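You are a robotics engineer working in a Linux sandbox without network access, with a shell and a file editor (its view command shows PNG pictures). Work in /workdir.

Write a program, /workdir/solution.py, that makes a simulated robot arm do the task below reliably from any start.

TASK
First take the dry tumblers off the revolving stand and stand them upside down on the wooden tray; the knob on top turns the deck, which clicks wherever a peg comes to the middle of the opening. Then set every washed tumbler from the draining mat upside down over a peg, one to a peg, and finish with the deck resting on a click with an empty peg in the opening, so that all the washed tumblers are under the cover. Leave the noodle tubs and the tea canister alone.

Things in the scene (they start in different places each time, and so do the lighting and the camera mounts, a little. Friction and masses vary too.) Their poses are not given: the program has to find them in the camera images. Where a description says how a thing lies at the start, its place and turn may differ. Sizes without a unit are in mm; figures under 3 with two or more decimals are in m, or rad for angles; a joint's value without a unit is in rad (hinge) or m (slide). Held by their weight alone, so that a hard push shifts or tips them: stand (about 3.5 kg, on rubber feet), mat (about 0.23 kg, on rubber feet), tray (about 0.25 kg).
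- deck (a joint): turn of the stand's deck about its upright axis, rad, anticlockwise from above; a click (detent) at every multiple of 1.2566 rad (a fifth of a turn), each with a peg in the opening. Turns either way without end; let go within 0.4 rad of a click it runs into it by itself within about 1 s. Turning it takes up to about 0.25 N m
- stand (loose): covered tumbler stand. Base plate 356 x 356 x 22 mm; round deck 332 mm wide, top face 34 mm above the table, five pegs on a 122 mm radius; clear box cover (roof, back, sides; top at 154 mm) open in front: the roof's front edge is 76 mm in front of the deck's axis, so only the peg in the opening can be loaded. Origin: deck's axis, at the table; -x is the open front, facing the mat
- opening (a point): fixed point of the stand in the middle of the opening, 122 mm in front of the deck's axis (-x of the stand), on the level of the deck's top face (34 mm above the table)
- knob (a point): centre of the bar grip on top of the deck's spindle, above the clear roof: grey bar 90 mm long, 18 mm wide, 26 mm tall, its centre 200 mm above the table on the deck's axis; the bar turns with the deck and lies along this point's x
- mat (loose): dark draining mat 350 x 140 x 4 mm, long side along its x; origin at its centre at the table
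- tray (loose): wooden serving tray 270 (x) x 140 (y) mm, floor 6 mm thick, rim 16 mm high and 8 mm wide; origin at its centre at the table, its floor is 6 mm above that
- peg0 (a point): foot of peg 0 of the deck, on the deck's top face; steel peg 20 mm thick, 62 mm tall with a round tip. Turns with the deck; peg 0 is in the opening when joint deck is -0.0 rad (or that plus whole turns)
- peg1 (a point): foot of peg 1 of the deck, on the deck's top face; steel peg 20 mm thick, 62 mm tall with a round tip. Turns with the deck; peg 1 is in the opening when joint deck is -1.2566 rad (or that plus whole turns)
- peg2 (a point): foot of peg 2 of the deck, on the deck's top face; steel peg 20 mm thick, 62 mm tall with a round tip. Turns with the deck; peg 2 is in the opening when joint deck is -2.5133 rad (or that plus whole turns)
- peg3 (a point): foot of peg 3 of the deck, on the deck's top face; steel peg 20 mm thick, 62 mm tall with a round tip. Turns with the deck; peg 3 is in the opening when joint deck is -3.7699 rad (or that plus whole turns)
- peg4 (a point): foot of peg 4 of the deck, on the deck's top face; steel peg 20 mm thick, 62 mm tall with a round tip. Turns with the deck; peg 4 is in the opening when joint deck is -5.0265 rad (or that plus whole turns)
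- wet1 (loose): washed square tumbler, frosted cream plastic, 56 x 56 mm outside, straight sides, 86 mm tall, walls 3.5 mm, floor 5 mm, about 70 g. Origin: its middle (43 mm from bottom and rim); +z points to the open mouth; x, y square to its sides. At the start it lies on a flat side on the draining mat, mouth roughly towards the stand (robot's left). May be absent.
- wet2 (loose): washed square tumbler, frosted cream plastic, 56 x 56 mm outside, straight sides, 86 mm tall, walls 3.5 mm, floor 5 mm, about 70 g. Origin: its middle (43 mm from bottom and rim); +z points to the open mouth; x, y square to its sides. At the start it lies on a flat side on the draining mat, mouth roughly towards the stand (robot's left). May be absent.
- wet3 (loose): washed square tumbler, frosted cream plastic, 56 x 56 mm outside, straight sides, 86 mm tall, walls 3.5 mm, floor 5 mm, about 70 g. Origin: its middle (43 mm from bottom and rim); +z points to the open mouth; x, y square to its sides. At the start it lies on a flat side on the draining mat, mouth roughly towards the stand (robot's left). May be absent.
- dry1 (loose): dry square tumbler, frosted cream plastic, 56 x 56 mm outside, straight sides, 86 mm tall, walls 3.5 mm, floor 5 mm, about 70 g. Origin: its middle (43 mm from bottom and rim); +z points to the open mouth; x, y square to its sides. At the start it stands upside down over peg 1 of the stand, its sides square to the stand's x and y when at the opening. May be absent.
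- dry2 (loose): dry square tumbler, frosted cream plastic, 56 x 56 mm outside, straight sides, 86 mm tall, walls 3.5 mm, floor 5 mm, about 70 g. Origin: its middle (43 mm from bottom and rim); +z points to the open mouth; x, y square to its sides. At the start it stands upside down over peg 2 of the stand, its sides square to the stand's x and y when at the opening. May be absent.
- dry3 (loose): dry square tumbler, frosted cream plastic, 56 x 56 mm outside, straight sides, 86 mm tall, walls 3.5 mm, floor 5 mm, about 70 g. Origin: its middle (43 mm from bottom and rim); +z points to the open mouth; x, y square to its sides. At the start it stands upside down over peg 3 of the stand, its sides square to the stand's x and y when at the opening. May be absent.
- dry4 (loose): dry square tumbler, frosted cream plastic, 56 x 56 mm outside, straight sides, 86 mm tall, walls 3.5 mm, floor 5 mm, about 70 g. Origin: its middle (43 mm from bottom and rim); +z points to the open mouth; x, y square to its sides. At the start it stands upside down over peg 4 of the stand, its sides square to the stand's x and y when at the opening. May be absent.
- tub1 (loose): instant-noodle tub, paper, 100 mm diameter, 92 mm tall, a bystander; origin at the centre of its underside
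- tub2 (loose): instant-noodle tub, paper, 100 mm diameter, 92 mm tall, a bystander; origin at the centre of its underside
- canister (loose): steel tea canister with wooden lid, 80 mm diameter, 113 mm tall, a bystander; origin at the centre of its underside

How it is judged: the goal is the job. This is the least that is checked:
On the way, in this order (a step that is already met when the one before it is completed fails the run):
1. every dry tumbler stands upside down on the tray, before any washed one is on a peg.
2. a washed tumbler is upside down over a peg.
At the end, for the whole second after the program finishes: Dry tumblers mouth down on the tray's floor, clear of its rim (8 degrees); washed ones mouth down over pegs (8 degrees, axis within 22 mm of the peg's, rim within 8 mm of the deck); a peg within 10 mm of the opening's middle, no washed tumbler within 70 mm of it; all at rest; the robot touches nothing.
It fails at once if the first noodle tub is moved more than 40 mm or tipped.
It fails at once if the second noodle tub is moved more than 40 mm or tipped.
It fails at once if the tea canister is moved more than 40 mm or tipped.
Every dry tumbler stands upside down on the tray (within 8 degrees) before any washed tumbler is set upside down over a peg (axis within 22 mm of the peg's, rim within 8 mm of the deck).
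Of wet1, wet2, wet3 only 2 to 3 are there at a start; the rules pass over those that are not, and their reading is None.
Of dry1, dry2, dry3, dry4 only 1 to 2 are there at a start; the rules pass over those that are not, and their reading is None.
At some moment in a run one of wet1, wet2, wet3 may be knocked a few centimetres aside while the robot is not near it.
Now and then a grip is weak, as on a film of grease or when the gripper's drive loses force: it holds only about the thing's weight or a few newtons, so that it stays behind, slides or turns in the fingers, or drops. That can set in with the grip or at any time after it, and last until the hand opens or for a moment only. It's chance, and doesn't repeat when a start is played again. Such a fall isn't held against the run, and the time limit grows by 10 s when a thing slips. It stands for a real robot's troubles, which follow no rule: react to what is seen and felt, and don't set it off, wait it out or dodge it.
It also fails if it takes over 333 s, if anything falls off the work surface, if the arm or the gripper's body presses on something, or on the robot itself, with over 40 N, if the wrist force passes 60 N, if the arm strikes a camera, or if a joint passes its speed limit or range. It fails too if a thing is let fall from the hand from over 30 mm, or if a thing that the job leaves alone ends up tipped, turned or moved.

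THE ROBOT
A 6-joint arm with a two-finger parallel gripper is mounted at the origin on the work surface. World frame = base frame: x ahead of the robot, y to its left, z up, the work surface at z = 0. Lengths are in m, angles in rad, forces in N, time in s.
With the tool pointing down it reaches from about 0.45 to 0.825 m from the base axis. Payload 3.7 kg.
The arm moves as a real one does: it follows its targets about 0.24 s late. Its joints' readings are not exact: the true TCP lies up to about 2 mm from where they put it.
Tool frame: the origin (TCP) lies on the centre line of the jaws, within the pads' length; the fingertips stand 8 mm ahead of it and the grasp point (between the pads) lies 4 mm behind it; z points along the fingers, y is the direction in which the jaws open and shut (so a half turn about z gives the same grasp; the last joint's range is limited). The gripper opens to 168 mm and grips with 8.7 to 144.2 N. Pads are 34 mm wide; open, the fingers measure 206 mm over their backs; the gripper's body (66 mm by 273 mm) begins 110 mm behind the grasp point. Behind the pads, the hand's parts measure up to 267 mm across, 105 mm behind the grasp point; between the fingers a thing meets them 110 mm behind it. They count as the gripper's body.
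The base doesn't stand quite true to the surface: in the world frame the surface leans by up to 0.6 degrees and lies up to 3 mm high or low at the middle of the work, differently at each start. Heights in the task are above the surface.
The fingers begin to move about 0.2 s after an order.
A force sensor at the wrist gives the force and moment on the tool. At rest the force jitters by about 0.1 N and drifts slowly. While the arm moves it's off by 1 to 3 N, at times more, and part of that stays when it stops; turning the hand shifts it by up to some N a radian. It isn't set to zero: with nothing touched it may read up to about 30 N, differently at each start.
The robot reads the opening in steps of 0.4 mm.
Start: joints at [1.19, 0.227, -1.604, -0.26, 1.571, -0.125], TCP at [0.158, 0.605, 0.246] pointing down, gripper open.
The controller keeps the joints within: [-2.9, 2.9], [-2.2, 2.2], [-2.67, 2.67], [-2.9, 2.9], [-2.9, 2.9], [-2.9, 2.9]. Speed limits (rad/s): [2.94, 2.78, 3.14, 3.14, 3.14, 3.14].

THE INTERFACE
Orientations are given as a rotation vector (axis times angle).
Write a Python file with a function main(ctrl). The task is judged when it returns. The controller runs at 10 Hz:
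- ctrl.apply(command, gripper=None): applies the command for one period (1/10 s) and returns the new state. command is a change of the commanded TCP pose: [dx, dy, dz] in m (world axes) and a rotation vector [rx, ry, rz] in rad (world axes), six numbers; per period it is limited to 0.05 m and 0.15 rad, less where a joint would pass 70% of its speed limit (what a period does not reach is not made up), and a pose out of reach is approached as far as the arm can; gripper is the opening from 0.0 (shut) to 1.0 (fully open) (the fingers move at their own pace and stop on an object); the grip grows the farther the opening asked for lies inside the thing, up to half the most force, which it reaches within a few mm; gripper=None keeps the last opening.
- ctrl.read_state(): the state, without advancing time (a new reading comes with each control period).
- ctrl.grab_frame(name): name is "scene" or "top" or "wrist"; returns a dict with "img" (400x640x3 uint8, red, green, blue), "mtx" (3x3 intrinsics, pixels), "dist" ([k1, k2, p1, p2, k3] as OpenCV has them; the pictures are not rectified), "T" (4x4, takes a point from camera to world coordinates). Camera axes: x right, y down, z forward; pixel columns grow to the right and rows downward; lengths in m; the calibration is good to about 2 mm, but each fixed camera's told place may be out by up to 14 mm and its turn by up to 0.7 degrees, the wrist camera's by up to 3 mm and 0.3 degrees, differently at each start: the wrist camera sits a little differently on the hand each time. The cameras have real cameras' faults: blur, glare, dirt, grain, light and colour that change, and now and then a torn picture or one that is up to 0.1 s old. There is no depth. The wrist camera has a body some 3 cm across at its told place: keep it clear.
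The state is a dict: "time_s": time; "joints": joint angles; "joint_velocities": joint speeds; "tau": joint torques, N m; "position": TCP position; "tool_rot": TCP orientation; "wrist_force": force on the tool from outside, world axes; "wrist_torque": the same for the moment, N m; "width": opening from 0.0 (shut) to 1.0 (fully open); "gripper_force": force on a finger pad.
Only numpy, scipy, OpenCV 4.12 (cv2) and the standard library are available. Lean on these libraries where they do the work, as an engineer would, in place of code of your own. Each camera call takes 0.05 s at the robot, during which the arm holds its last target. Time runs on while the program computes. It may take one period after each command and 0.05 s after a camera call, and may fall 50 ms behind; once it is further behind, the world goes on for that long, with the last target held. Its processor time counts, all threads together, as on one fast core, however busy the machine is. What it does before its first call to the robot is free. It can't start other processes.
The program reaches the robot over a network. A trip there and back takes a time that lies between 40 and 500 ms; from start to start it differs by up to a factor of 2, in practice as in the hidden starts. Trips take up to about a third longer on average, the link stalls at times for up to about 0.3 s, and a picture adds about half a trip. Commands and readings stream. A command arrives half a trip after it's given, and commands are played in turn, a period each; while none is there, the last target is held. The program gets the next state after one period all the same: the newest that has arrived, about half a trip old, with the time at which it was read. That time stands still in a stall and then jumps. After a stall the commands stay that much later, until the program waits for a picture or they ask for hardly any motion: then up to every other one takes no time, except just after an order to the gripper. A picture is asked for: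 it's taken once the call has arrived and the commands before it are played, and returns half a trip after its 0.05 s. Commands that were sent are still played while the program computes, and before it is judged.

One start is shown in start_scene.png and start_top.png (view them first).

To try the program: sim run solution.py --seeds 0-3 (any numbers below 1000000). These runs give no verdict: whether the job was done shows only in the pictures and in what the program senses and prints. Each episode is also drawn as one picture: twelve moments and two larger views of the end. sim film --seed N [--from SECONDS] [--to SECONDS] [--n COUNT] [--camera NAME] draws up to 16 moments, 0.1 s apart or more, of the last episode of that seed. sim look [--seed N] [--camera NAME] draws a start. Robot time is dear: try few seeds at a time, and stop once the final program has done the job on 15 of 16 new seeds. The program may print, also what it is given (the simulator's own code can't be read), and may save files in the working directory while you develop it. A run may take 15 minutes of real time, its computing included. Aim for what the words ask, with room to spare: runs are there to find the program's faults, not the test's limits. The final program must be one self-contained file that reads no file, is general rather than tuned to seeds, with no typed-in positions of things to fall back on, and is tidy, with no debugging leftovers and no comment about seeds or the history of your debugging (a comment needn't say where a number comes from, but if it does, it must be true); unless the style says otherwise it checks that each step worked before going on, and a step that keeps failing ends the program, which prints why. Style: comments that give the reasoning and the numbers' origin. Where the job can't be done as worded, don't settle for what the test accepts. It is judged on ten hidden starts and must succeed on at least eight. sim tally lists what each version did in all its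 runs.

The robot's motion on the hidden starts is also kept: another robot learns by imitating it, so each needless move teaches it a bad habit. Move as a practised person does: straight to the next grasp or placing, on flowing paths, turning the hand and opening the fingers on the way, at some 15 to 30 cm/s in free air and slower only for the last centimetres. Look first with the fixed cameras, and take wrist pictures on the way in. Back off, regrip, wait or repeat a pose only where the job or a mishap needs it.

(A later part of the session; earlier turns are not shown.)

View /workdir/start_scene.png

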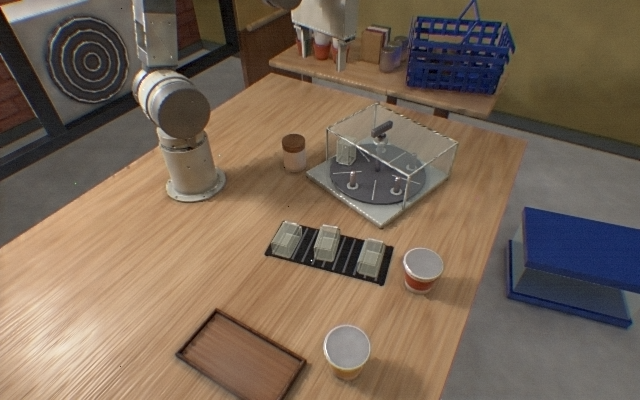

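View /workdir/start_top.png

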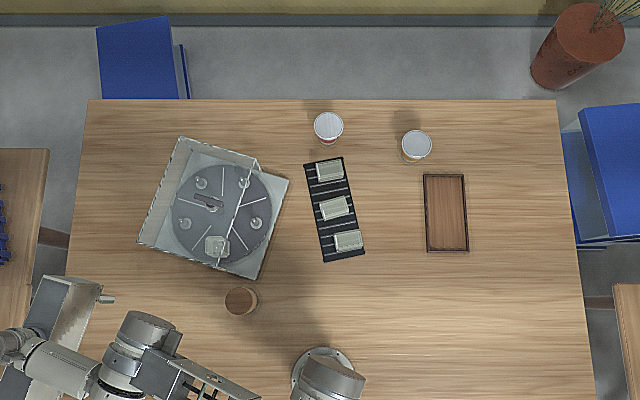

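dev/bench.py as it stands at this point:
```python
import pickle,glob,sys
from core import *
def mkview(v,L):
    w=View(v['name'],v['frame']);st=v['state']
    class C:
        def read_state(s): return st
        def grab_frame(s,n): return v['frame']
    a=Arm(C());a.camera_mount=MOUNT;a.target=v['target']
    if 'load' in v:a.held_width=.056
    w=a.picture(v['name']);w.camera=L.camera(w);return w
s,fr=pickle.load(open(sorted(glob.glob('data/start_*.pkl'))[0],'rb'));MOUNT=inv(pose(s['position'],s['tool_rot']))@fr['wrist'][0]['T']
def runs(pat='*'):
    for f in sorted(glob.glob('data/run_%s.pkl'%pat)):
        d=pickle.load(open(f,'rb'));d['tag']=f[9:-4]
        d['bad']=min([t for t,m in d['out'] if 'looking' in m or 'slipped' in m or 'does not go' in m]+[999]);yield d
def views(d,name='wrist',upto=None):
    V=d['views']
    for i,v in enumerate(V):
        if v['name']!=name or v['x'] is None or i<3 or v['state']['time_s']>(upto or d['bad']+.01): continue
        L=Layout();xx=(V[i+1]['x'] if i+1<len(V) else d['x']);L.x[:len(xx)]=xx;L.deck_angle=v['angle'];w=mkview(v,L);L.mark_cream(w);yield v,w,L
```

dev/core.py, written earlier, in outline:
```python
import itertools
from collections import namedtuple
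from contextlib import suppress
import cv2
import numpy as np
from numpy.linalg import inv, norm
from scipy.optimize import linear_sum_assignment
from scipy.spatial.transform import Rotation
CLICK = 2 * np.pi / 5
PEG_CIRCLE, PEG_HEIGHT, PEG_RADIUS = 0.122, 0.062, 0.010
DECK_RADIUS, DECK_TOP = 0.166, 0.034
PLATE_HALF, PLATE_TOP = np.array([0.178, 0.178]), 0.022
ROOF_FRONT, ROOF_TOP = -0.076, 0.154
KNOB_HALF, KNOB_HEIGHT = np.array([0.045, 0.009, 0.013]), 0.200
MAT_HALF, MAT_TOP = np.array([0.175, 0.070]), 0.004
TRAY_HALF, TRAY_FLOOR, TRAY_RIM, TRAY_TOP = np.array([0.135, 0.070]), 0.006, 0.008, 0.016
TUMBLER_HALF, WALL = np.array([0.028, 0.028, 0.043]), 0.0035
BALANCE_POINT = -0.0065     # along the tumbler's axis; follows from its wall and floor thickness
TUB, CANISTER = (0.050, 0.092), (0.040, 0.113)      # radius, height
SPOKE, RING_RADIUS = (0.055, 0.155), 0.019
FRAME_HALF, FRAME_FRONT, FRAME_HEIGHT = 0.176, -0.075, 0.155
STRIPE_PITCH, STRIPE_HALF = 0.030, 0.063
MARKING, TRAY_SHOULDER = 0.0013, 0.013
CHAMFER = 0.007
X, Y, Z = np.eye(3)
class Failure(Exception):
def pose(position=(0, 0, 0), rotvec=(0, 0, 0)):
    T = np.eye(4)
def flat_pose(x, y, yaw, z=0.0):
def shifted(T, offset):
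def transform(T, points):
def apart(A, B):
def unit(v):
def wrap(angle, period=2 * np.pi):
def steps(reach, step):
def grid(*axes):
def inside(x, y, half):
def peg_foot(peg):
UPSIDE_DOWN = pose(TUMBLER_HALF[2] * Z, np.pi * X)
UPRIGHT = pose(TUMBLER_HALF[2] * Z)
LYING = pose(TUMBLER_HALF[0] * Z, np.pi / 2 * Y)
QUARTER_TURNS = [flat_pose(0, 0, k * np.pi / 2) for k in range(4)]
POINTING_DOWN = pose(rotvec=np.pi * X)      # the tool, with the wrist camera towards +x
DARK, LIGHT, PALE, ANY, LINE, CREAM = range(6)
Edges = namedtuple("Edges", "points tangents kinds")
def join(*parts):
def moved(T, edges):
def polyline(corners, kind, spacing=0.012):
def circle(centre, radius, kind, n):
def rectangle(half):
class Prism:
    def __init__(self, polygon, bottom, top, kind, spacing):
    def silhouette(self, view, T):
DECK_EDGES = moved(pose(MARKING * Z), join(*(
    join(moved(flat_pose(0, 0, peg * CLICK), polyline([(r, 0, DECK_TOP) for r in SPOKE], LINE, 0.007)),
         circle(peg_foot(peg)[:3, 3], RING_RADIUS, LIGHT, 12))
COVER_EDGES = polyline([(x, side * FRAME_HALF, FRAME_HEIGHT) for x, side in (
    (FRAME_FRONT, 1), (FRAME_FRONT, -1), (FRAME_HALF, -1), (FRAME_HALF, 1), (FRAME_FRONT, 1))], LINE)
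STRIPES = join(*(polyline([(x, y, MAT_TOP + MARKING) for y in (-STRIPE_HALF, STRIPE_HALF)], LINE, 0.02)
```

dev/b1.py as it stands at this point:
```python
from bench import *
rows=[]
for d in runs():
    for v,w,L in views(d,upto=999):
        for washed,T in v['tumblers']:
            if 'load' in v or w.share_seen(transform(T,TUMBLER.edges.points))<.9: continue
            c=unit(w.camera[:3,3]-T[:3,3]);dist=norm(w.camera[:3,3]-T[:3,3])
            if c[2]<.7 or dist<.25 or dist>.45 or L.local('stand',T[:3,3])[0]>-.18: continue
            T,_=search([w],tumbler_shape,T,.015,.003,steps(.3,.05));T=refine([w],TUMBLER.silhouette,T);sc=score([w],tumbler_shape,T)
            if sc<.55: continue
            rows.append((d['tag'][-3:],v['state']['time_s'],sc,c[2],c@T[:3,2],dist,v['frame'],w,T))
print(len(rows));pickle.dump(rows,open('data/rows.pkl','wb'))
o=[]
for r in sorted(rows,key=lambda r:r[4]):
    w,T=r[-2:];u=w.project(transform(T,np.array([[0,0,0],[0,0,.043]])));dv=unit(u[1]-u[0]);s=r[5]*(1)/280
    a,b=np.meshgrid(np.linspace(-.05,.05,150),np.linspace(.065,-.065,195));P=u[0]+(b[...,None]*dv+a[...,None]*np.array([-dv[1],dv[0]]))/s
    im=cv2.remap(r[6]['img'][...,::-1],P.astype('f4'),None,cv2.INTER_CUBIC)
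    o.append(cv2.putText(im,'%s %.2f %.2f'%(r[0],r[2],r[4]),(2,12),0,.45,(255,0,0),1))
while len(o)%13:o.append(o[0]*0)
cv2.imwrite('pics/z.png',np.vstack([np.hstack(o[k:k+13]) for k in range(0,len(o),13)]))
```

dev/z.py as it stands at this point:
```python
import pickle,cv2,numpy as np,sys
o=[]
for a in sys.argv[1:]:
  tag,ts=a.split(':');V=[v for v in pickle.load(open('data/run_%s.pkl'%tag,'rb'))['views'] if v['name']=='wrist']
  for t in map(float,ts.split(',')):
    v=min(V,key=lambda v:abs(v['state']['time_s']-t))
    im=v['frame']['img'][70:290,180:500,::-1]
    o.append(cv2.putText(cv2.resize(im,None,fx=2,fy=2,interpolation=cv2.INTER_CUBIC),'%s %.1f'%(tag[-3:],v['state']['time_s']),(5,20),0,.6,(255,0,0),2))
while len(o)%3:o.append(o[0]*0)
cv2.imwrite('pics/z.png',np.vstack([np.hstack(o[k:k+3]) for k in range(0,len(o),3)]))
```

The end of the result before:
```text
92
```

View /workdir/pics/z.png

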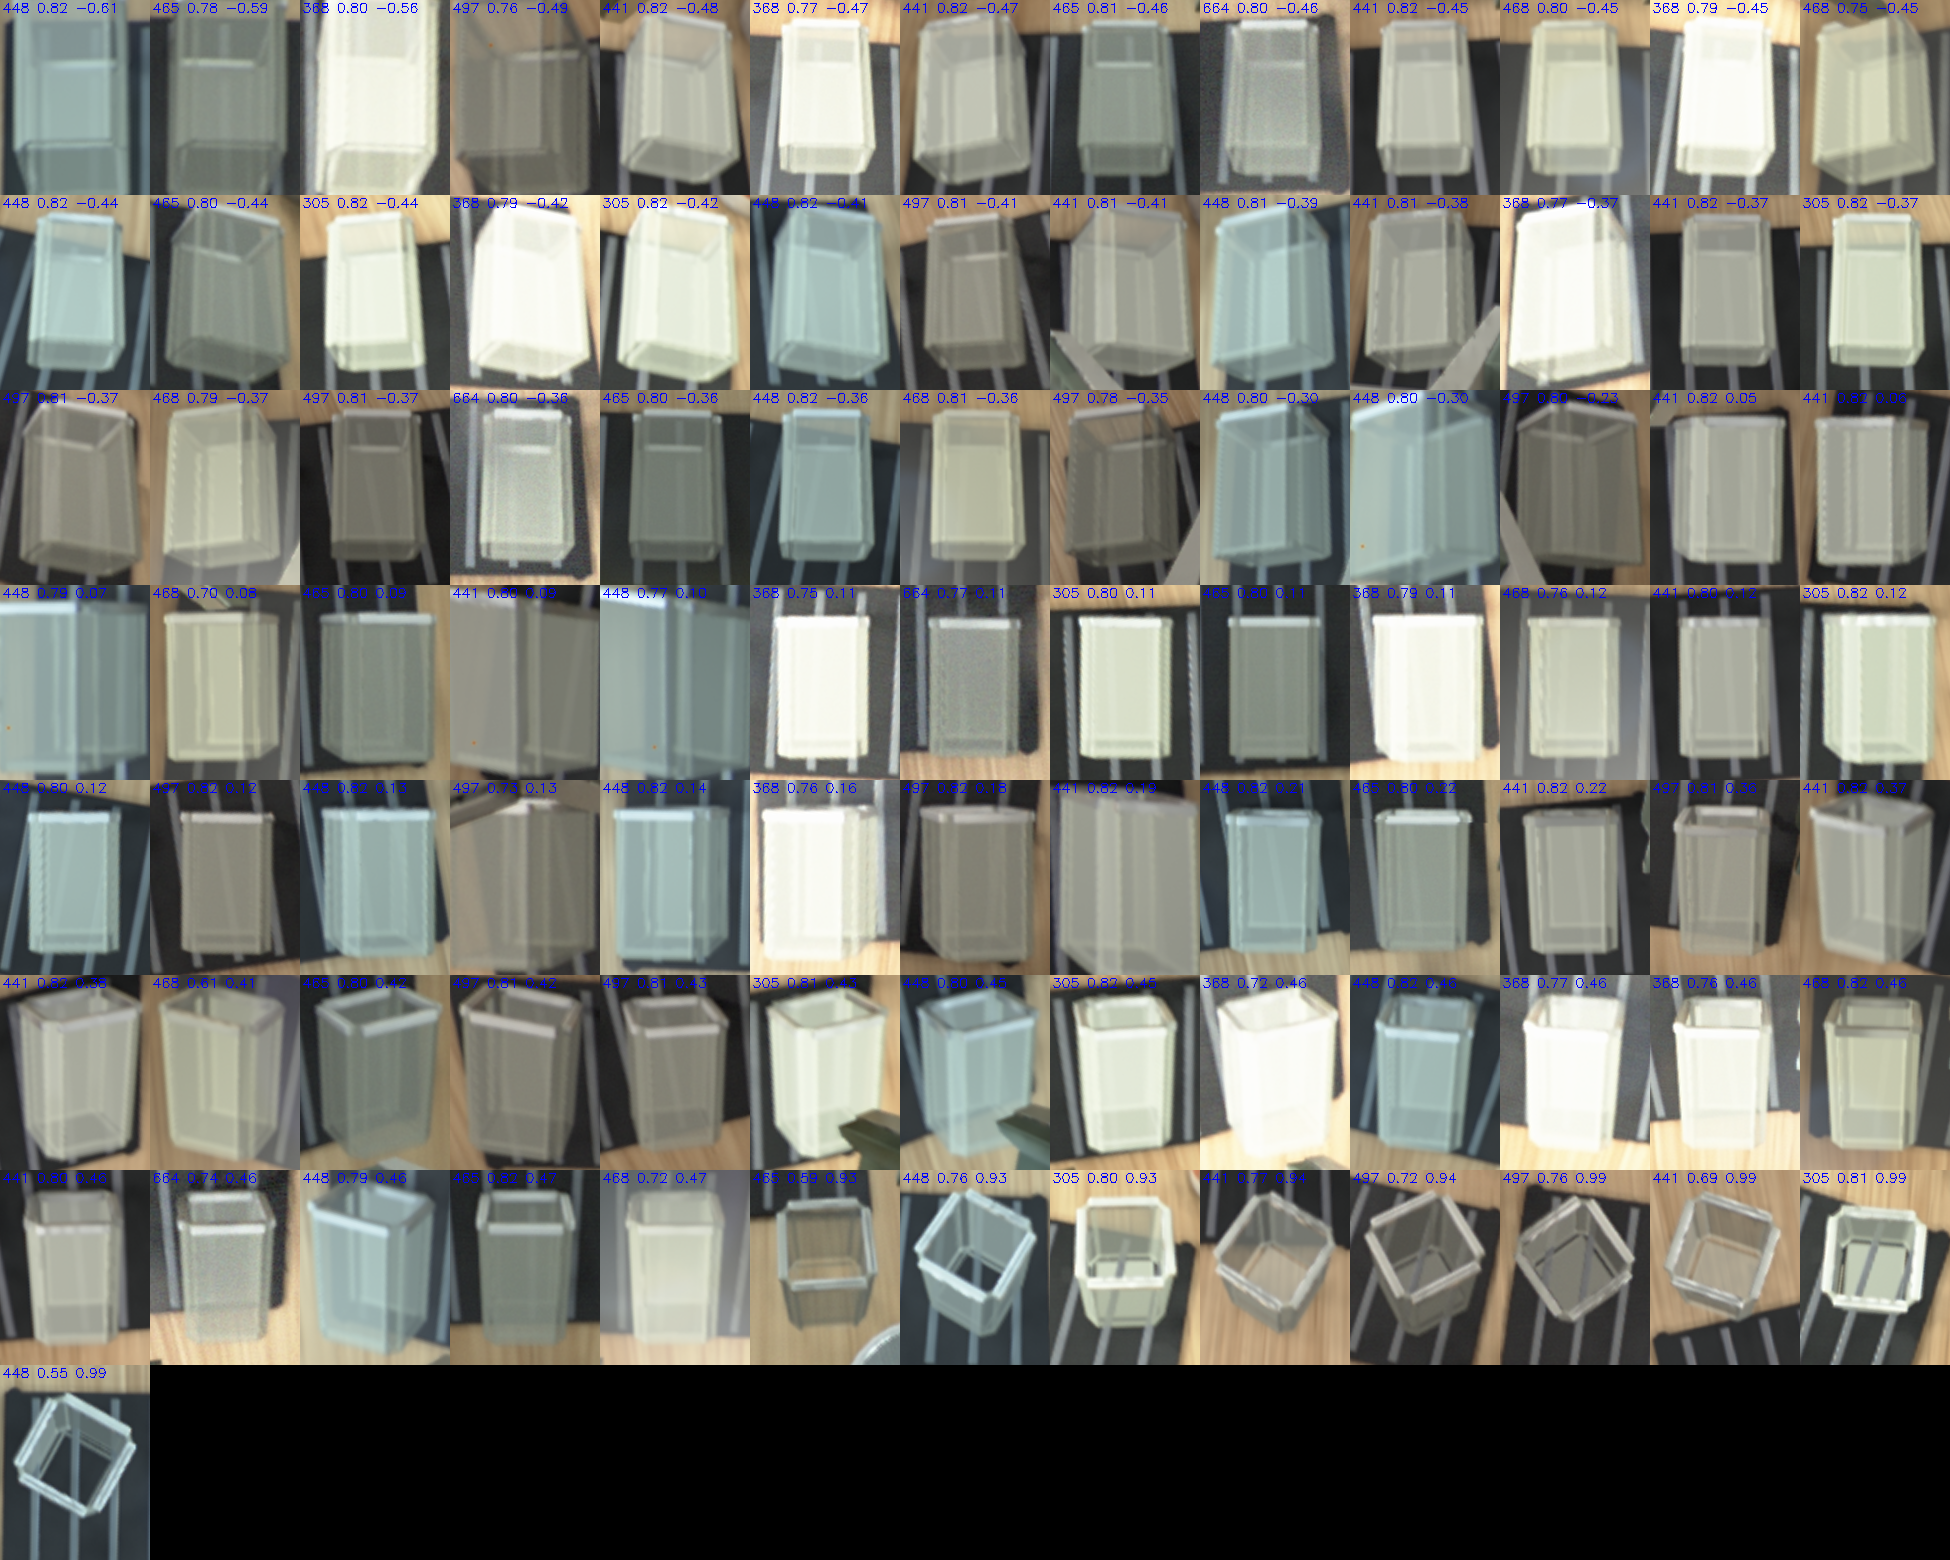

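```bash
cd /workdir; python3 - <<'E'
s=open('dev/b1.py').read()
s=s.replace("for washed,T in v['tumblers']:","for washed,T in v['tumblers']+[(0,L.pose('tray')@pose((x,0,TRAY_FLOOR))@UPSIDE_DOWN) for x in (-.06,.06)]:").replace("if sc<.55: continue","if sc<.55 or (not washed and T[1,3]>0): continue")
open('dev/b1.py','w').write(s)
E
export OMP_NUM_THREADS=1; python3 dev/b1.py; cat > dev/b5.py <<'E'
from bench import *
np.set_printoptions(precision=3,suppress=True,linewidth=200)
rows=pickle.load(open('data/rows.pkl','rb'))
def feats(w,I,T):
    cam=(w.camera[:3,3]-T[:3,3])@T[:3,:3];out=[];W=[]
    for q in QUARTER_TURNS:
        n=q[:3,0];face=unit(cam-n*.028-Z*.04)@n
        if face<.12: continue
        P=[transform(T@q,grid([.0285],steps(.016,.004),[z])) for z in (.042,.0405,.039,.034,.031)]
        V=np.array([w.at(I,p).mean(0) for p in P]);d=V[:3]-V[3:].mean(0);out.append(d[np.argmax(d[:,0]-2*d[:,1])]);W.append(face)
    return np.average(out,0,W) if W else np.zeros(3)
R=[]
for r in sorted(rows,key=lambda r:r[4]):
    w,T=r[-2:];lg=np.log(cv2.GaussianBlur(r[6]['img'].astype('f4'),(0,0),.7)+25);I=np.dstack([lg[...,2],lg[...,1]-lg[...,2],lg[...,0]-lg[...,1]])
    F=T@pose(rotvec=np.pi*X);a,b=feats(w,I,T),feats(w,I,F)
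    ln=[search([w],lambda*_:MOUTH_BAND,E,.002,.001)[1] for E in (T,F)]
    print(r[0],'%.2f %.2f'%(r[4],T[2,2]),a,b,'%.3f'%((a-b)@[1,-3,0]),np.array(ln))
E
python3 dev/b5.py
```

```text
109
368 -1.00 -1.00 [0. 0. 0.] [0. 0. 0.] 0.000 [0.354 0.443]
468 -0.99 -1.00 [0. 0. 0.] [0. 0. 0.] 0.000 [0.551 0.582]
465 -0.99 -1.00 [0. 0. 0.] [0. 0. 0.] 0.000 [0.561 0.372]
448 -0.99 -1.00 [0. 0. 0.] [0. 0. 0.] 0.000 [0.578 0.546]
664 -0.99 -1.00 [0. 0. 0.] [0. 0. 0.] 0.000 [0.59  0.355]
441 -0.99 -1.00 [0. 0. 0.] [0. 0. 0.] 0.000 [0.468 0.605]
305 -0.99 -1.00 [0. 0. 0.] [0. 0. 0.] 0.000 [0.533 0.439]
497 -0.99 -1.00 [0. 0. 0.] [0. 0. 0.] 0.000 [0.565 0.521]
497 -0.94 -1.00 [-0.118  0.009  0.018] [ 0.083  0.006 -0.   ] -0.210 [0.601 0.406]
441 -0.93 -1.00 [-0.146  0.02   0.036] [ 0.093  0.002 -0.005] -0.292 [0.573 0.587]
468 -0.93 -1.00 [-0.073  0.013  0.023] [ 0.11   0.007 -0.011] -0.203 [0.542 0.565]
448 -0.93 -1.00 [-0.107  0.017  0.032] [ 0.121  0.001 -0.012] -0.273 [0.566 0.525]
305 -0.93 -1.00 [-0.105  0.009  0.026] [ 0.092 -0.002 -0.008] -0.228 [0.505 0.568]
368 -0.93 -1.00 [-0.114  0.029  0.037] [ 0.087 -0.004 -0.014] -0.301 [0.365 0.479]
465 -0.93 -1.00 [-0.143  0.007  0.022] [ 0.054  0.006 -0.007] -0.200 [0.595 0.364]
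664 -0.93 -1.00 [-0.109  0.025  0.039] [ 0.08  -0.006 -0.012] -0.282 [0.54  0.327]
465 -0.88 -1.00 [-0.069 -0.034  0.023] [ 0.083 -0.026 -0.015] -0.127 [0.564 0.468]
448 -0.61 0.01 [ 0.264 -0.031 -0.034] [ 0.003 -0.     0.   ] 0.351 [0.479 0.367]
465 -0.59 -0.00 [ 0.352 -0.028 -0.026] [ 0.006 -0.004  0.   ] 0.419 [0.414 0.41 ]
368 -0.56 0.01 [ 0.134 -0.048  0.   ] [ 0.001 -0.     0.   ] 0.275 [0.301 0.346]
497 -0.49 0.01 [ 0.269 -0.033 -0.012] [ 0.004  0.001 -0.002] 0.369 [0.213 0.196]
441 -0.48 0.01 [ 0.102 -0.04  -0.01 ] [-0.002  0.001  0.001] 0.226 [0.219 0.356]
368 -0.47 0.01 [ 0.107 -0.059 -0.014] [ 0.003 -0.     0.   ] 0.279 [0.323 0.459]
441 -0.47 0.01 [ 0.047 -0.031 -0.003] [ 0.006  0.001 -0.   ] 0.135 [0.191 0.385]
465 -0.46 0.00 [ 0.335 -0.024  0.007] [-0.003  0.001  0.001] 0.414 [0.415 0.41 ]
664 -0.46 0.00 [ 0.308 -0.039  0.002] [ 0.044  0.004 -0.004] 0.393 [0.493 0.298]
441 -0.45 0.01 [ 0.074 -0.054 -0.026] [-0.001 -0.     0.   ] 0.238 [0.312 0.411]
468 -0.45 0.01 [ 0.063 -0.051 -0.022] [ 0.008 -0.001  0.   ] 0.207 [0.307 0.354]
368 -0.45 0.01 [ 0.052 -0.036 -0.005] [ 0. -0. -0.] 0.159 [0.245 0.459]
468 -0.45 0.01 [-0.249  0.019  0.033] [ 0.001 -0.     0.001] -0.307 [0.137 0.272]
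448 -0.44 0.01 [ 0.209 -0.061 -0.024] [0.001 0.    0.   ] 0.392 [0.366 0.497]
465 -0.44 0.00 [ 0.285 -0.035  0.001] [-0.006  0.003 -0.   ] 0.404 [0.526 0.291]
305 -0.44 0.01 [ 0.093 -0.051 -0.008] [0.005 0.    0.001] 0.242 [0.312 0.408]
368 -0.42 0.01 [ 0.024 -0.03   0.005] [-0.001  0.    -0.   ] 0.115 [0.296 0.298]
305 -0.42 0.01 [ 0.097 -0.055 -0.004] [-0.  0. -0.] 0.265 [0.307 0.376]
448 -0.41 0.01 [ 0.106 -0.032  0.   ] [-0.003  0.     0.   ] 0.207 [0.335 0.331]
497 -0.41 0.01 [ 0.347 -0.047 -0.013] [ 0.003 -0.001 -0.   ] 0.483 [0.434 0.385]
441 -0.41 0.01 [-0.021 -0.031 -0.001] [-0.003  0.001  0.001] 0.077 [0.149 0.379]
448 -0.39 0.01 [ 0.118 -0.014  0.017] [ 0.007  0.001 -0.001] 0.156 [0.363 0.265]
441 -0.38 0.01 [ 0.102 -0.022  0.006] [0.038 0.005 0.001] 0.146 [0.275 0.358]
368 -0.37 0.01 [ 0.028 -0.029  0.007] [ 0.005 -0.001 -0.   ] 0.104 [0.261 0.203]
441 -0.37 0.01 [ 0.142 -0.045 -0.011] [ 0.02   0.005 -0.   ] 0.272 [0.398 0.54 ]
305 -0.37 0.01 [ 0.181 -0.087 -0.025] [ 0.017 -0.002  0.004] 0.418 [0.395 0.553]
497 -0.37 0.01 [ 0.35  -0.034  0.002] [0.    0.001 0.   ] 0.455 [0.582 0.351]
468 -0.37 0.01 [ 0.08  -0.019  0.003] [ 0.029  0.002 -0.   ] 0.114 [0.243 0.258]
497 -0.37 0.01 [ 0.39  -0.035 -0.003] [ 0.018  0.006 -0.002] 0.495 [0.518 0.472]
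664 -0.36 0.00 [ 0.292 -0.031  0.008] [ 0.021  0.004 -0.005] 0.377 [0.42  0.443]
465 -0.36 0.01 [ 0.41  -0.04  -0.004] [0.018 0.006 0.001] 0.531 [0.508 0.421]
448 -0.36 0.01 [ 0.294 -0.075 -0.05 ] [ 0.022  0.006 -0.001] 0.514 [0.421 0.511]
468 -0.36 0.01 [ 0.133 -0.038 -0.009] [ 0.02   0.005 -0.001] 0.241 [0.366 0.491]
497 -0.35 0.01 [ 0.315 -0.054 -0.026] [ 0.023  0.005 -0.002] 0.467 [0.251 0.252]
448 -0.30 0.01 [ 0.197 -0.013  0.008] [ 0.03   0.004 -0.003] 0.219 [0.365 0.284]
448 -0.30 0.01 [ 0.066 -0.017  0.032] [ 0.017 -0.002 -0.006] 0.096 [0.302 0.21 ]
497 -0.23 0.01 [ 0.333 -0.037 -0.003] [ 0.034  0.001 -0.001] 0.413 [0.55  0.124]
441 0.05 0.01 [ 0.055 -0.043  0.004] [-0.022 -0.    -0.   ] 0.207 [0.427 0.282]
441 0.06 0.01 [ 0.036 -0.026  0.013] [ 0.006  0.001 -0.001] 0.114 [0.481 0.265]
448 0.07 0.01 [ 0.11  -0.026  0.022] [-0.007  0.    -0.005] 0.195 [0.434 0.158]
468 0.08 0.01 [ 0.064 -0.03   0.009] [ 0.01   0.002 -0.002] 0.150 [0.493 0.228]
465 0.09 0.00 [ 0.32  -0.049 -0.004] [0.007 0.003 0.003] 0.468 [0.635 0.195]
441 0.09 0.01 [-0.027 -0.024  0.015] [-0.017  0.001 -0.007] 0.067 [0.439 0.227]
448 0.10 0.01 [ 0.114 -0.02   0.031] [-0.03  -0.004 -0.005] 0.191 [0.402 0.154]
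368 0.11 0.01 [ 0.043 -0.029  0.002] [ 0.012 -0.002  0.001] 0.112 [0.609 0.329]
664 0.11 0.00 [ 0.291 -0.025 -0.006] [0.042 0.015 0.01 ] 0.368 [0.623 0.285]
305 0.11 0.01 [ 0.127 -0.058  0.006] [0.029 0.    0.003] 0.273 [0.6   0.385]
465 0.11 0.01 [ 0.36  -0.056 -0.009] [0.014 0.005 0.001] 0.531 [0.636 0.296]
368 0.11 0.01 [ 0.057 -0.034  0.002] [ 0.008 -0.     0.002] 0.150 [0.609 0.229]
468 0.12 0.01 [ 0.051 -0.028  0.008] [0.011 0.015 0.002] 0.168 [0.556 0.368]
441 0.12 0.01 [ 0.095 -0.049  0.003] [ 0.029  0.007 -0.002] 0.234 [0.583 0.446]
305 0.12 0.01 [ 0.117 -0.06   0.015] [-0.003  0.005 -0.004] 0.315 [0.597 0.34 ]
448 0.12 0.01 [ 0.212 -0.04   0.013] [ 0.03   0.006 -0.002] 0.321 [0.581 0.409]
497 0.12 0.01 [ 0.337 -0.052 -0.002] [0.027 0.004 0.001] 0.476 [0.635 0.356]
448 0.13 0.01 [ 0.22  -0.036  0.009] [0.018 0.013 0.009] 0.352 [0.632 0.227]
497 0.13 0.01 [-0.01   0.002  0.024] [-0.01  -0.002 -0.003] -0.011 [0.207 0.155]
448 0.14 0.01 [ 0.163 -0.028  0.027] [ 0.018  0.007 -0.   ] 0.250 [0.548 0.213]
368 0.16 0.01 [-0.005 -0.031  0.005] [ 0.004 -0.005  0.009] 0.070 [0.291 0.086]
497 0.18 0.01 [ 0.276 -0.049  0.   ] [ 0.006  0.009 -0.   ] 0.446 [0.566 0.239]
441 0.19 0.01 [ 0.001 -0.032  0.013] [-0.027  0.011 -0.001] 0.159 [0.181 0.276]
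448 0.21 0.01 [ 0.13  -0.046  0.001] [0.075 0.026 0.013] 0.270 [0.315 0.21 ]
465 0.22 0.01 [ 0.363 -0.056  0.011] [-0.026  0.024  0.03 ] 0.629 [0.437 0.198]
441 0.22 0.01 [-0.107 -0.042  0.002] [ 0.038  0.011 -0.002] 0.013 [0.327 0.386]
497 0.36 0.01 [ 0.06  -0.038  0.004] [0.011 0.012 0.011] 0.198 [0.449 0.243]
441 0.37 0.01 [ 0.045 -0.036  0.013] [-0.019  0.011  0.015] 0.205 [0.176 0.193]
441 0.38 0.01 [ 0.061 -0.042  0.007] [-0.027 -0.009 -0.   ] 0.190 [0.352 0.21 ]
468 0.41 0.01 [ 0.021 -0.033  0.009] [-0.008  0.011  0.016] 0.159 [0.251 0.173]
465 0.42 0.01 [ 0.365 -0.049  0.   ] [-0.016  0.02   0.02 ] 0.590 [0.576 0.085]
497 0.42 0.01 [ 0.323 -0.042  0.003] [-0.023 -0.005  0.001] 0.459 [0.519 0.153]
497 0.43 0.01 [ 0.308 -0.052 -0.001] [0.004 0.025 0.027] 0.535 [0.563 0.208]
305 0.43 0.01 [ 0.013 -0.028  0.005] [ 0.052 -0.015 -0.003] -0.000 [0.236 0.254]
448 0.45 0.01 [ 0.103 -0.035  0.008] [0.046 0.011 0.029] 0.195 [0.346 0.163]
305 0.45 0.01 [ 0.084 -0.041  0.009] [-0.01   0.004 -0.003] 0.227 [0.309 0.32 ]
368 0.46 0.01 [ 0.01  -0.01   0.001] [-0.024  0.011  0.005] 0.098 [0.204 0.129]
448 0.46 0.01 [ 0.201 -0.037  0.017] [-0.009  0.014  0.019] 0.362 [0.531 0.258]
368 0.46 0.01 [ 0.018 -0.014  0.001] [0.001 0.002 0.001] 0.064 [0.418 0.21 ]
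368 0.46 0.01 [ 0.062 -0.038  0.003] [-0.009  0.011  0.006] 0.217 [0.274 0.118]
468 0.46 0.01 [-0.116 -0.046  0.006] [-0.034  0.017  0.027] 0.108 [0.232 0.262]
441 0.46 0.01 [ 0.099 -0.041  0.005] [0.013 0.03  0.035] 0.297 [0.346 0.196]
664 0.46 0.00 [ 0.29  -0.052  0.011] [0.016 0.024 0.028] 0.502 [0.519 0.122]
448 0.46 0.01 [ 0.108 -0.021  0.023] [-0.009  0.016  0.024] 0.230 [0.173 0.111]
465 0.47 0.01 [ 0.353 -0.046  0.   ] [-0.025  0.016  0.021] 0.564 [0.617 0.117]
468 0.47 0.01 [ 0.086 -0.034  0.008] [0.002 0.017 0.019] 0.237 [0.294 0.167]
465 0.93 1.00 [ 0.28  -0.072 -0.067] [0.102 0.029 0.026] 0.482 [0.568 0.063]
448 0.93 1.00 [ 0.197 -0.008  0.01 ] [-0.094 -0.005 -0.002] 0.299 [0.57 0.39]
305 0.93 1.00 [ 0.212 -0.033  0.026] [-0.085 -0.007  0.001] 0.374 [0.559 0.272]
441 0.94 1.00 [ 0.008  0.001 -0.001] [-0.009  0.032  0.035] 0.111 [0.526 0.021]
497 0.94 1.00 [ 0.302 -0.027 -0.017] [-0.04  -0.005 -0.001] 0.406 [0.617 0.29 ]
497 0.99 1.00 [0. 0. 0.] [0. 0. 0.] 0.000 [0.606 0.52 ]
441 0.99 1.00 [0. 0. 0.] [0. 0. 0.] 0.000 [0.106 0.246]
305 0.99 1.00 [0. 0. 0.] [0. 0. 0.] 0.000 [0.582 0.133]
448 0.99 1.00 [0. 0. 0.] [0. 0. 0.] 0.000 [0.381 0.222]
```

```bash
cd /workdir; cat > dev/b6.py <<'E'
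from bench import *
np.set_printoptions(precision=3,suppress=True,linewidth=200)
o=[]
for d in runs():
    for v,w,L in views(d,upto=999):
        if 'load' not in v: continue
        T0=L.hand(w)@v['load']
        if T0[2,2]>0: continue
        fr=in_plane(w.tool[:3,[2,0,1]].T);m=TUMBLER.silhouette
        T,fit=search([w],m,T0,.003,.0015,steps(.04,.04),fr)
        O,_=search([w],m,T0,.036,.003,steps(.8,.1),fr);O=refine([w],m,O,fr);of=score([w],m,O)
        im=cv2.resize(v['frame']['img'][130:290,260:430,::-1],None,fx=2.2,fy=2.2,interpolation=cv2.INTER_CUBIC)
        for E,c in((T,(0,0,255)),(O,(255,0,0))):
            for u in w.project(transform(E,m(w,E).points)): cv2.circle(im,tuple(np.int32(np.round((u-(260,130)+.5)*2.2))),1,c,-1)
        o.append(cv2.putText(im,'%s %.2f %.2f %.3f %.2f'%(d['tag'][-3:],fit,of,*apart(O,T0)),(2,16),0,.6,(0,255,255),2))
while len(o)%5:o.append(o[0]*0)
cv2.imwrite('pics/z.png',np.vstack([np.hstack(o[k:k+5]) for k in range(0,len(o),5)]))
E
export OMP_NUM_THREADS=1; python3 dev/b6.py
```

View /workdir/pics/z.png

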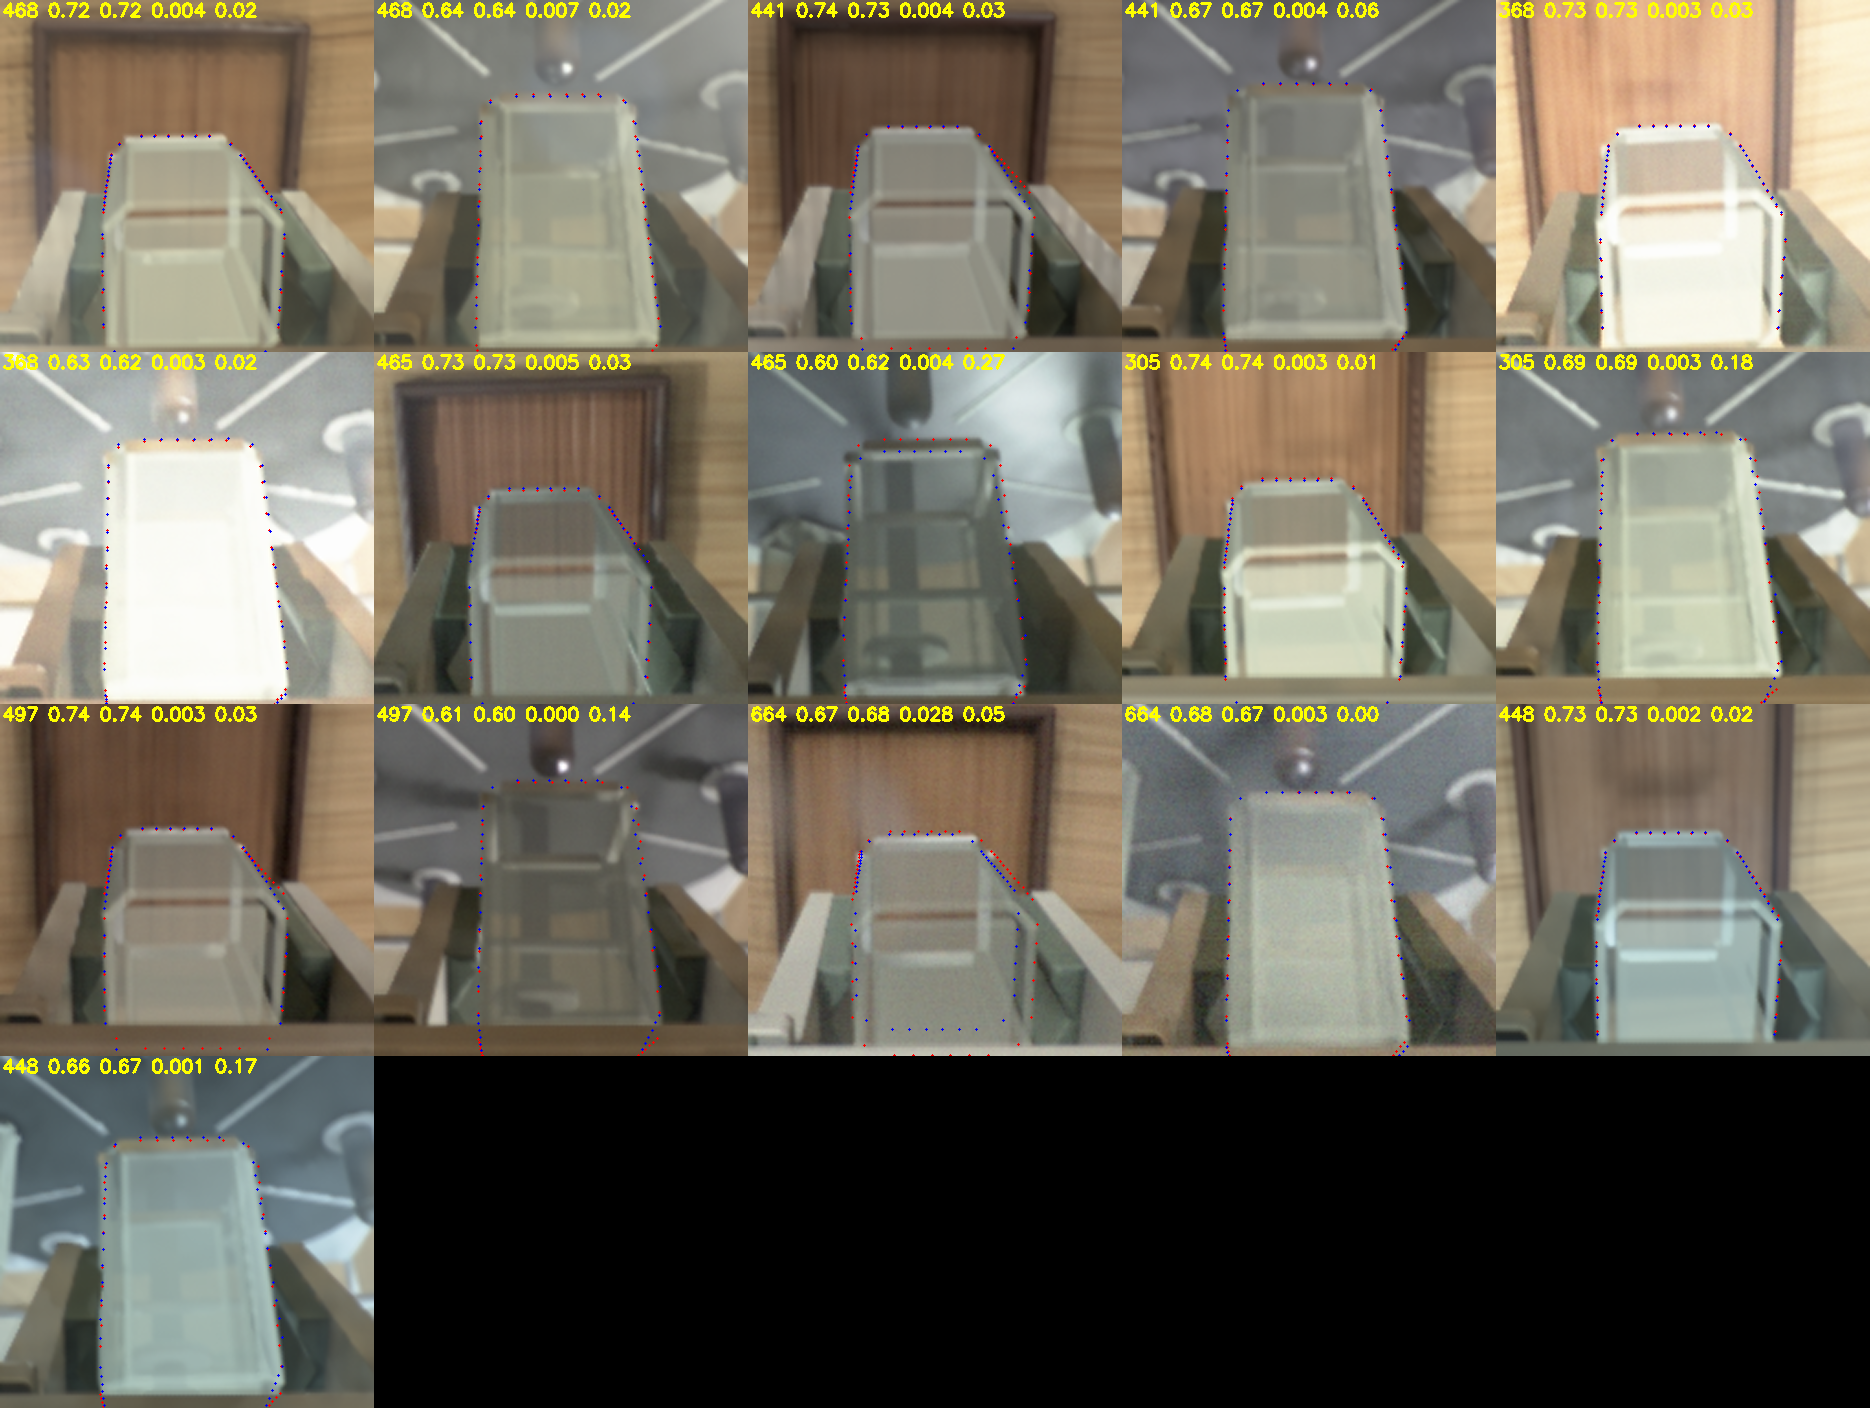

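```bash
cd /workdir; cat > dev/b7.py <<'E'
from bench import *
import core
np.set_printoptions(precision=2,suppress=True,linewidth=200)
H=[]
for d in runs():
    for v,w,L in views(d,upto=999):
        if 'load' in v and (L.hand(w)@v['load'])[2,2]<0: H.append((w,L.hand(w)@v['load']))
m=TUMBLER.silhouette
for cc in (.15,.3):
  core.CLEAR_CONTRAST=cc;print('cc',cc)
  best=[]
  for w,T0 in H:
    fr=in_plane(w.tool[:3,[2,0,1]].T)
    O,_=search([w],m,T0,.036,.003,steps(.8,.1),fr);O=refine([w],m,O,fr);best.append((score([w],m,O),*apart(O,T0)))
  best=np.array(best);print(best.T*[[1],[1000],[1]])
  for name,P in (('none',np.zeros(3)),('ax+8',[0,.008,0]),('ax-8',[0,-.008,0]),('lat+10',[.01,0,0]),('lat-10',[-.01,0,0]),('t+.25',[0,0,.25]),('t-.25',[0,0,-.25])):
    g=[]
    for (w,T0),b in zip(H,best):
        fr=in_plane(w.tool[:3,[2,0,1]].T);ax=T0[:3,2];j=w.tool[:3,1]
        T=nudged(T0,np.r_[P[0]*np.cross(j,ax)+P[1]*ax,P[2]*j]);g.append(b[0]-search([w],m,T,.003,.001,steps(.04,.04),fr)[1])
    print(name,np.array(g))
E
cat > dev/b8.py <<'E'
from bench import *
import os
np.set_printoptions(precision=3,suppress=True,linewidth=200)
def feat(w,T):
    cam=(w.camera[:3,3]-T[:3,3])@T[:3,:3];out=[];W=[]
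    for q in QUARTER_TURNS:
        face=unit(cam-q[:3,0]*.028-Z*.04)@q[:3,0]
        if face<.3: continue
        P=[transform(T@q,grid([.028],steps(.016,.004),[z])) for z in (.041,.0395,.034,.031)]
        if min(w.share_seen(p) for p in P)<.9: continue
        V=np.array([w.at(w.image,p).mean(0) for p in P]);d=(V[:2]-V[2:].mean(0))*[0,2,4,.6];out.append(norm(d,axis=1).max());W.append(face)
    return np.average(out,0,W) if W else np.nan
R=[]
for d in runs():
    for v,w,L in views(d,upto=999):
        for washed,T in v['tumblers']+[(0,L.pose('tray')@pose((x,0,TRAY_FLOOR))@UPSIDE_DOWN) for x in (-.06,.06)]:
            if 'load' in v or w.share_seen(transform(T,TUMBLER.edges.points))<.8 or norm(w.camera[:3,3]-T[:3,3])>.45: continue
            T,_=search([w],tumbler_shape,T,.012,.003,steps(.3,.1));T=refine([w],TUMBLER.silhouette,T);sc=score([w],tumbler_shape,T)
            if sc<.62: continue
            a,b=feat(w,T),feat(w,T@pose(rotvec=np.pi*X))
            if np.isfinite(a+b): R.append((round(T[2,2]),unit(w.camera[:3,3]-T[:3,3])@T[:3,2],a,b,sc,d['tag'][-3:],v['state']['time_s']))
R.sort();print(len(R))
for r in R:
    if r[0] or r[2]-r[3]<.06: print('%d %.2f  %.2f %.2f  %.2f %s %.1f'%r)
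E
export OMP_NUM_THREADS=1; python3 dev/b7.py >/tmp/a & python3 dev/b8.py; wait; cat /tmp/a
```

```text
94
-1 -0.88  0.14 0.10  0.80 465 51.1
-1 -0.40  0.14 0.05  0.71 497 35.5
-1 -0.40  0.14 0.05  0.71 497 35.5
-1 -0.39  0.15 0.08  0.77 305 46.5
-1 -0.39  0.15 0.08  0.76 305 46.5
-1 -0.19  0.14 0.07  0.79 465 43.1
-1 -0.19  0.16 0.07  0.78 465 43.2
0 0.11  0.11 0.07  0.75 368 23.3
0 0.11  0.19 0.22  0.77 664 24.6
0 0.11  0.11 0.09  0.79 368 23.3
0 0.13  0.20 0.24  0.82 448 27.6
0 0.13  0.05 0.09  0.73 497 46.7
0 0.17  0.10 0.09  0.76 368 23.3
0 0.18  0.16 0.16  0.82 441 9.4
0 0.21  0.18 0.26  0.82 448 43.0
0 0.22  0.29 0.30  0.81 465 37.7
0 0.36  0.11 0.15  0.81 497 38.0
0 0.36  0.20 0.19  0.65 368 41.0
0 0.38  0.16 0.18  0.82 441 27.2
0 0.44  0.25 0.24  0.81 497 26.4
0 0.44  0.09 0.16  0.81 305 27.0
0 0.46  0.18 0.17  0.82 468 43.7
0 0.46  0.12 0.15  0.76 368 41.0
0 0.47  0.13 0.26  0.80 441 27.2
0 0.47  0.03 0.10  0.72 368 26.6
0 0.47  0.04 0.11  0.77 368 26.6
0 0.47  0.16 0.18  0.82 448 30.9
0 0.47  0.14 0.19  0.79 448 30.9
0 0.48  0.23 0.21  0.74 664 27.9
0 0.48  0.12 0.14  0.72 468 27.4
0 0.80  0.08 0.23  0.81 305 40.4
cc 0.15
[[ 0.72  0.64  0.73  0.67  0.73  0.62  0.73  0.62  0.74  0.69  0.74  0.6   0.68  0.67  0.73  0.67]
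 [ 3.97  7.42  4.2   3.58  2.96  2.95  4.75  4.12  2.87  2.52  2.81  0.45 28.12  3.25  2.08  1.1 ]
 [ 0.02  0.02  0.03  0.06  0.03  0.02  0.03  0.27  0.01  0.18  0.03  0.14  0.05  0.    0.02  0.17]]
none [-0.   -0.01 -0.   -0.    0.   -0.01  0.    0.01 -0.   -0.   -0.01 -0.01  0.02 -0.01 -0.01  0.  ]
ax+8 [-0.01  0.08 -0.01  0.07  0.    0.09 -0.    0.1  -0.01  0.08 -0.01  0.07  0.02  0.07 -0.01  0.09]
ax-8 [ 0.03 -0.01  0.03  0.01  0.04  0.02  0.05  0.01  0.01  0.01  0.03  0.01  0.05  0.    0.02  0.02]
lat+10 [0.18 0.08 0.09 0.09 0.07 0.11 0.24 0.15 0.2  0.1  0.14 0.06 0.17 0.11 0.12 0.11]
lat-10 [ 0.16  0.02  0.18  0.02  0.18  0.07  0.08  0.05  0.13  0.02  0.14  0.06  0.15 -0.01  0.15  0.05]
t+.25 [0.08 0.02 0.05 0.01 0.06 0.01 0.18 0.08 0.08 0.02 0.05 0.03 0.12 0.01 0.06 0.02]
t-.25 [ 0.1  -0.    0.1  -0.01  0.11  0.02  0.09  0.    0.1  -0.01  0.1  -0.02  0.09 -0.01  0.09 -0.01]
cc 0.3
[[0.65 0.53 0.69 0.59 0.65 0.5  0.67 0.49 0.7  0.64 0.7  0.48 0.55 0.61 0.66 0.59]
 [4.07 7.16 4.05 4.12 2.85 3.15 4.97 4.2  2.63 3.43 2.73 4.05 1.21 3.42 2.06 0.47]
 [0.02 0.03 0.02 0.02 0.03 0.02 0.01 0.28 0.01 0.06 0.03 0.   0.   0.   0.02 0.06]]
none [-0.   -0.    0.    0.    0.   -0.    0.    0.04 -0.   -0.   -0.   -0.   -0.02 -0.01 -0.01 -0.01]
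ax+8 [-0.01  0.06 -0.    0.08  0.01  0.09 -0.    0.11  0.    0.1  -0.01  0.07 -0.01  0.09 -0.    0.09]
ax-8 [ 0.05 -0.    0.06  0.02  0.05  0.03  0.04  0.02  0.02  0.02  0.05  0.03  0.02  0.    0.03  0.02]
lat+10 [0.25 0.08 0.16 0.1  0.09 0.11 0.26 0.15 0.25 0.11 0.22 0.07 0.16 0.14 0.18 0.13]
lat-10 [0.22 0.07 0.25 0.07 0.22 0.1  0.13 0.06 0.19 0.08 0.21 0.1  0.15 0.02 0.19 0.08]
t+.25 [0.13 0.03 0.08 0.03 0.08 0.02 0.19 0.08 0.13 0.04 0.08 0.04 0.09 0.03 0.09 0.04]
t-.25 [ 0.14  0.01  0.15  0.01  0.14  0.04  0.14  0.01  0.16  0.01  0.15  0.    0.07  0.01  0.14 -0.01]
```

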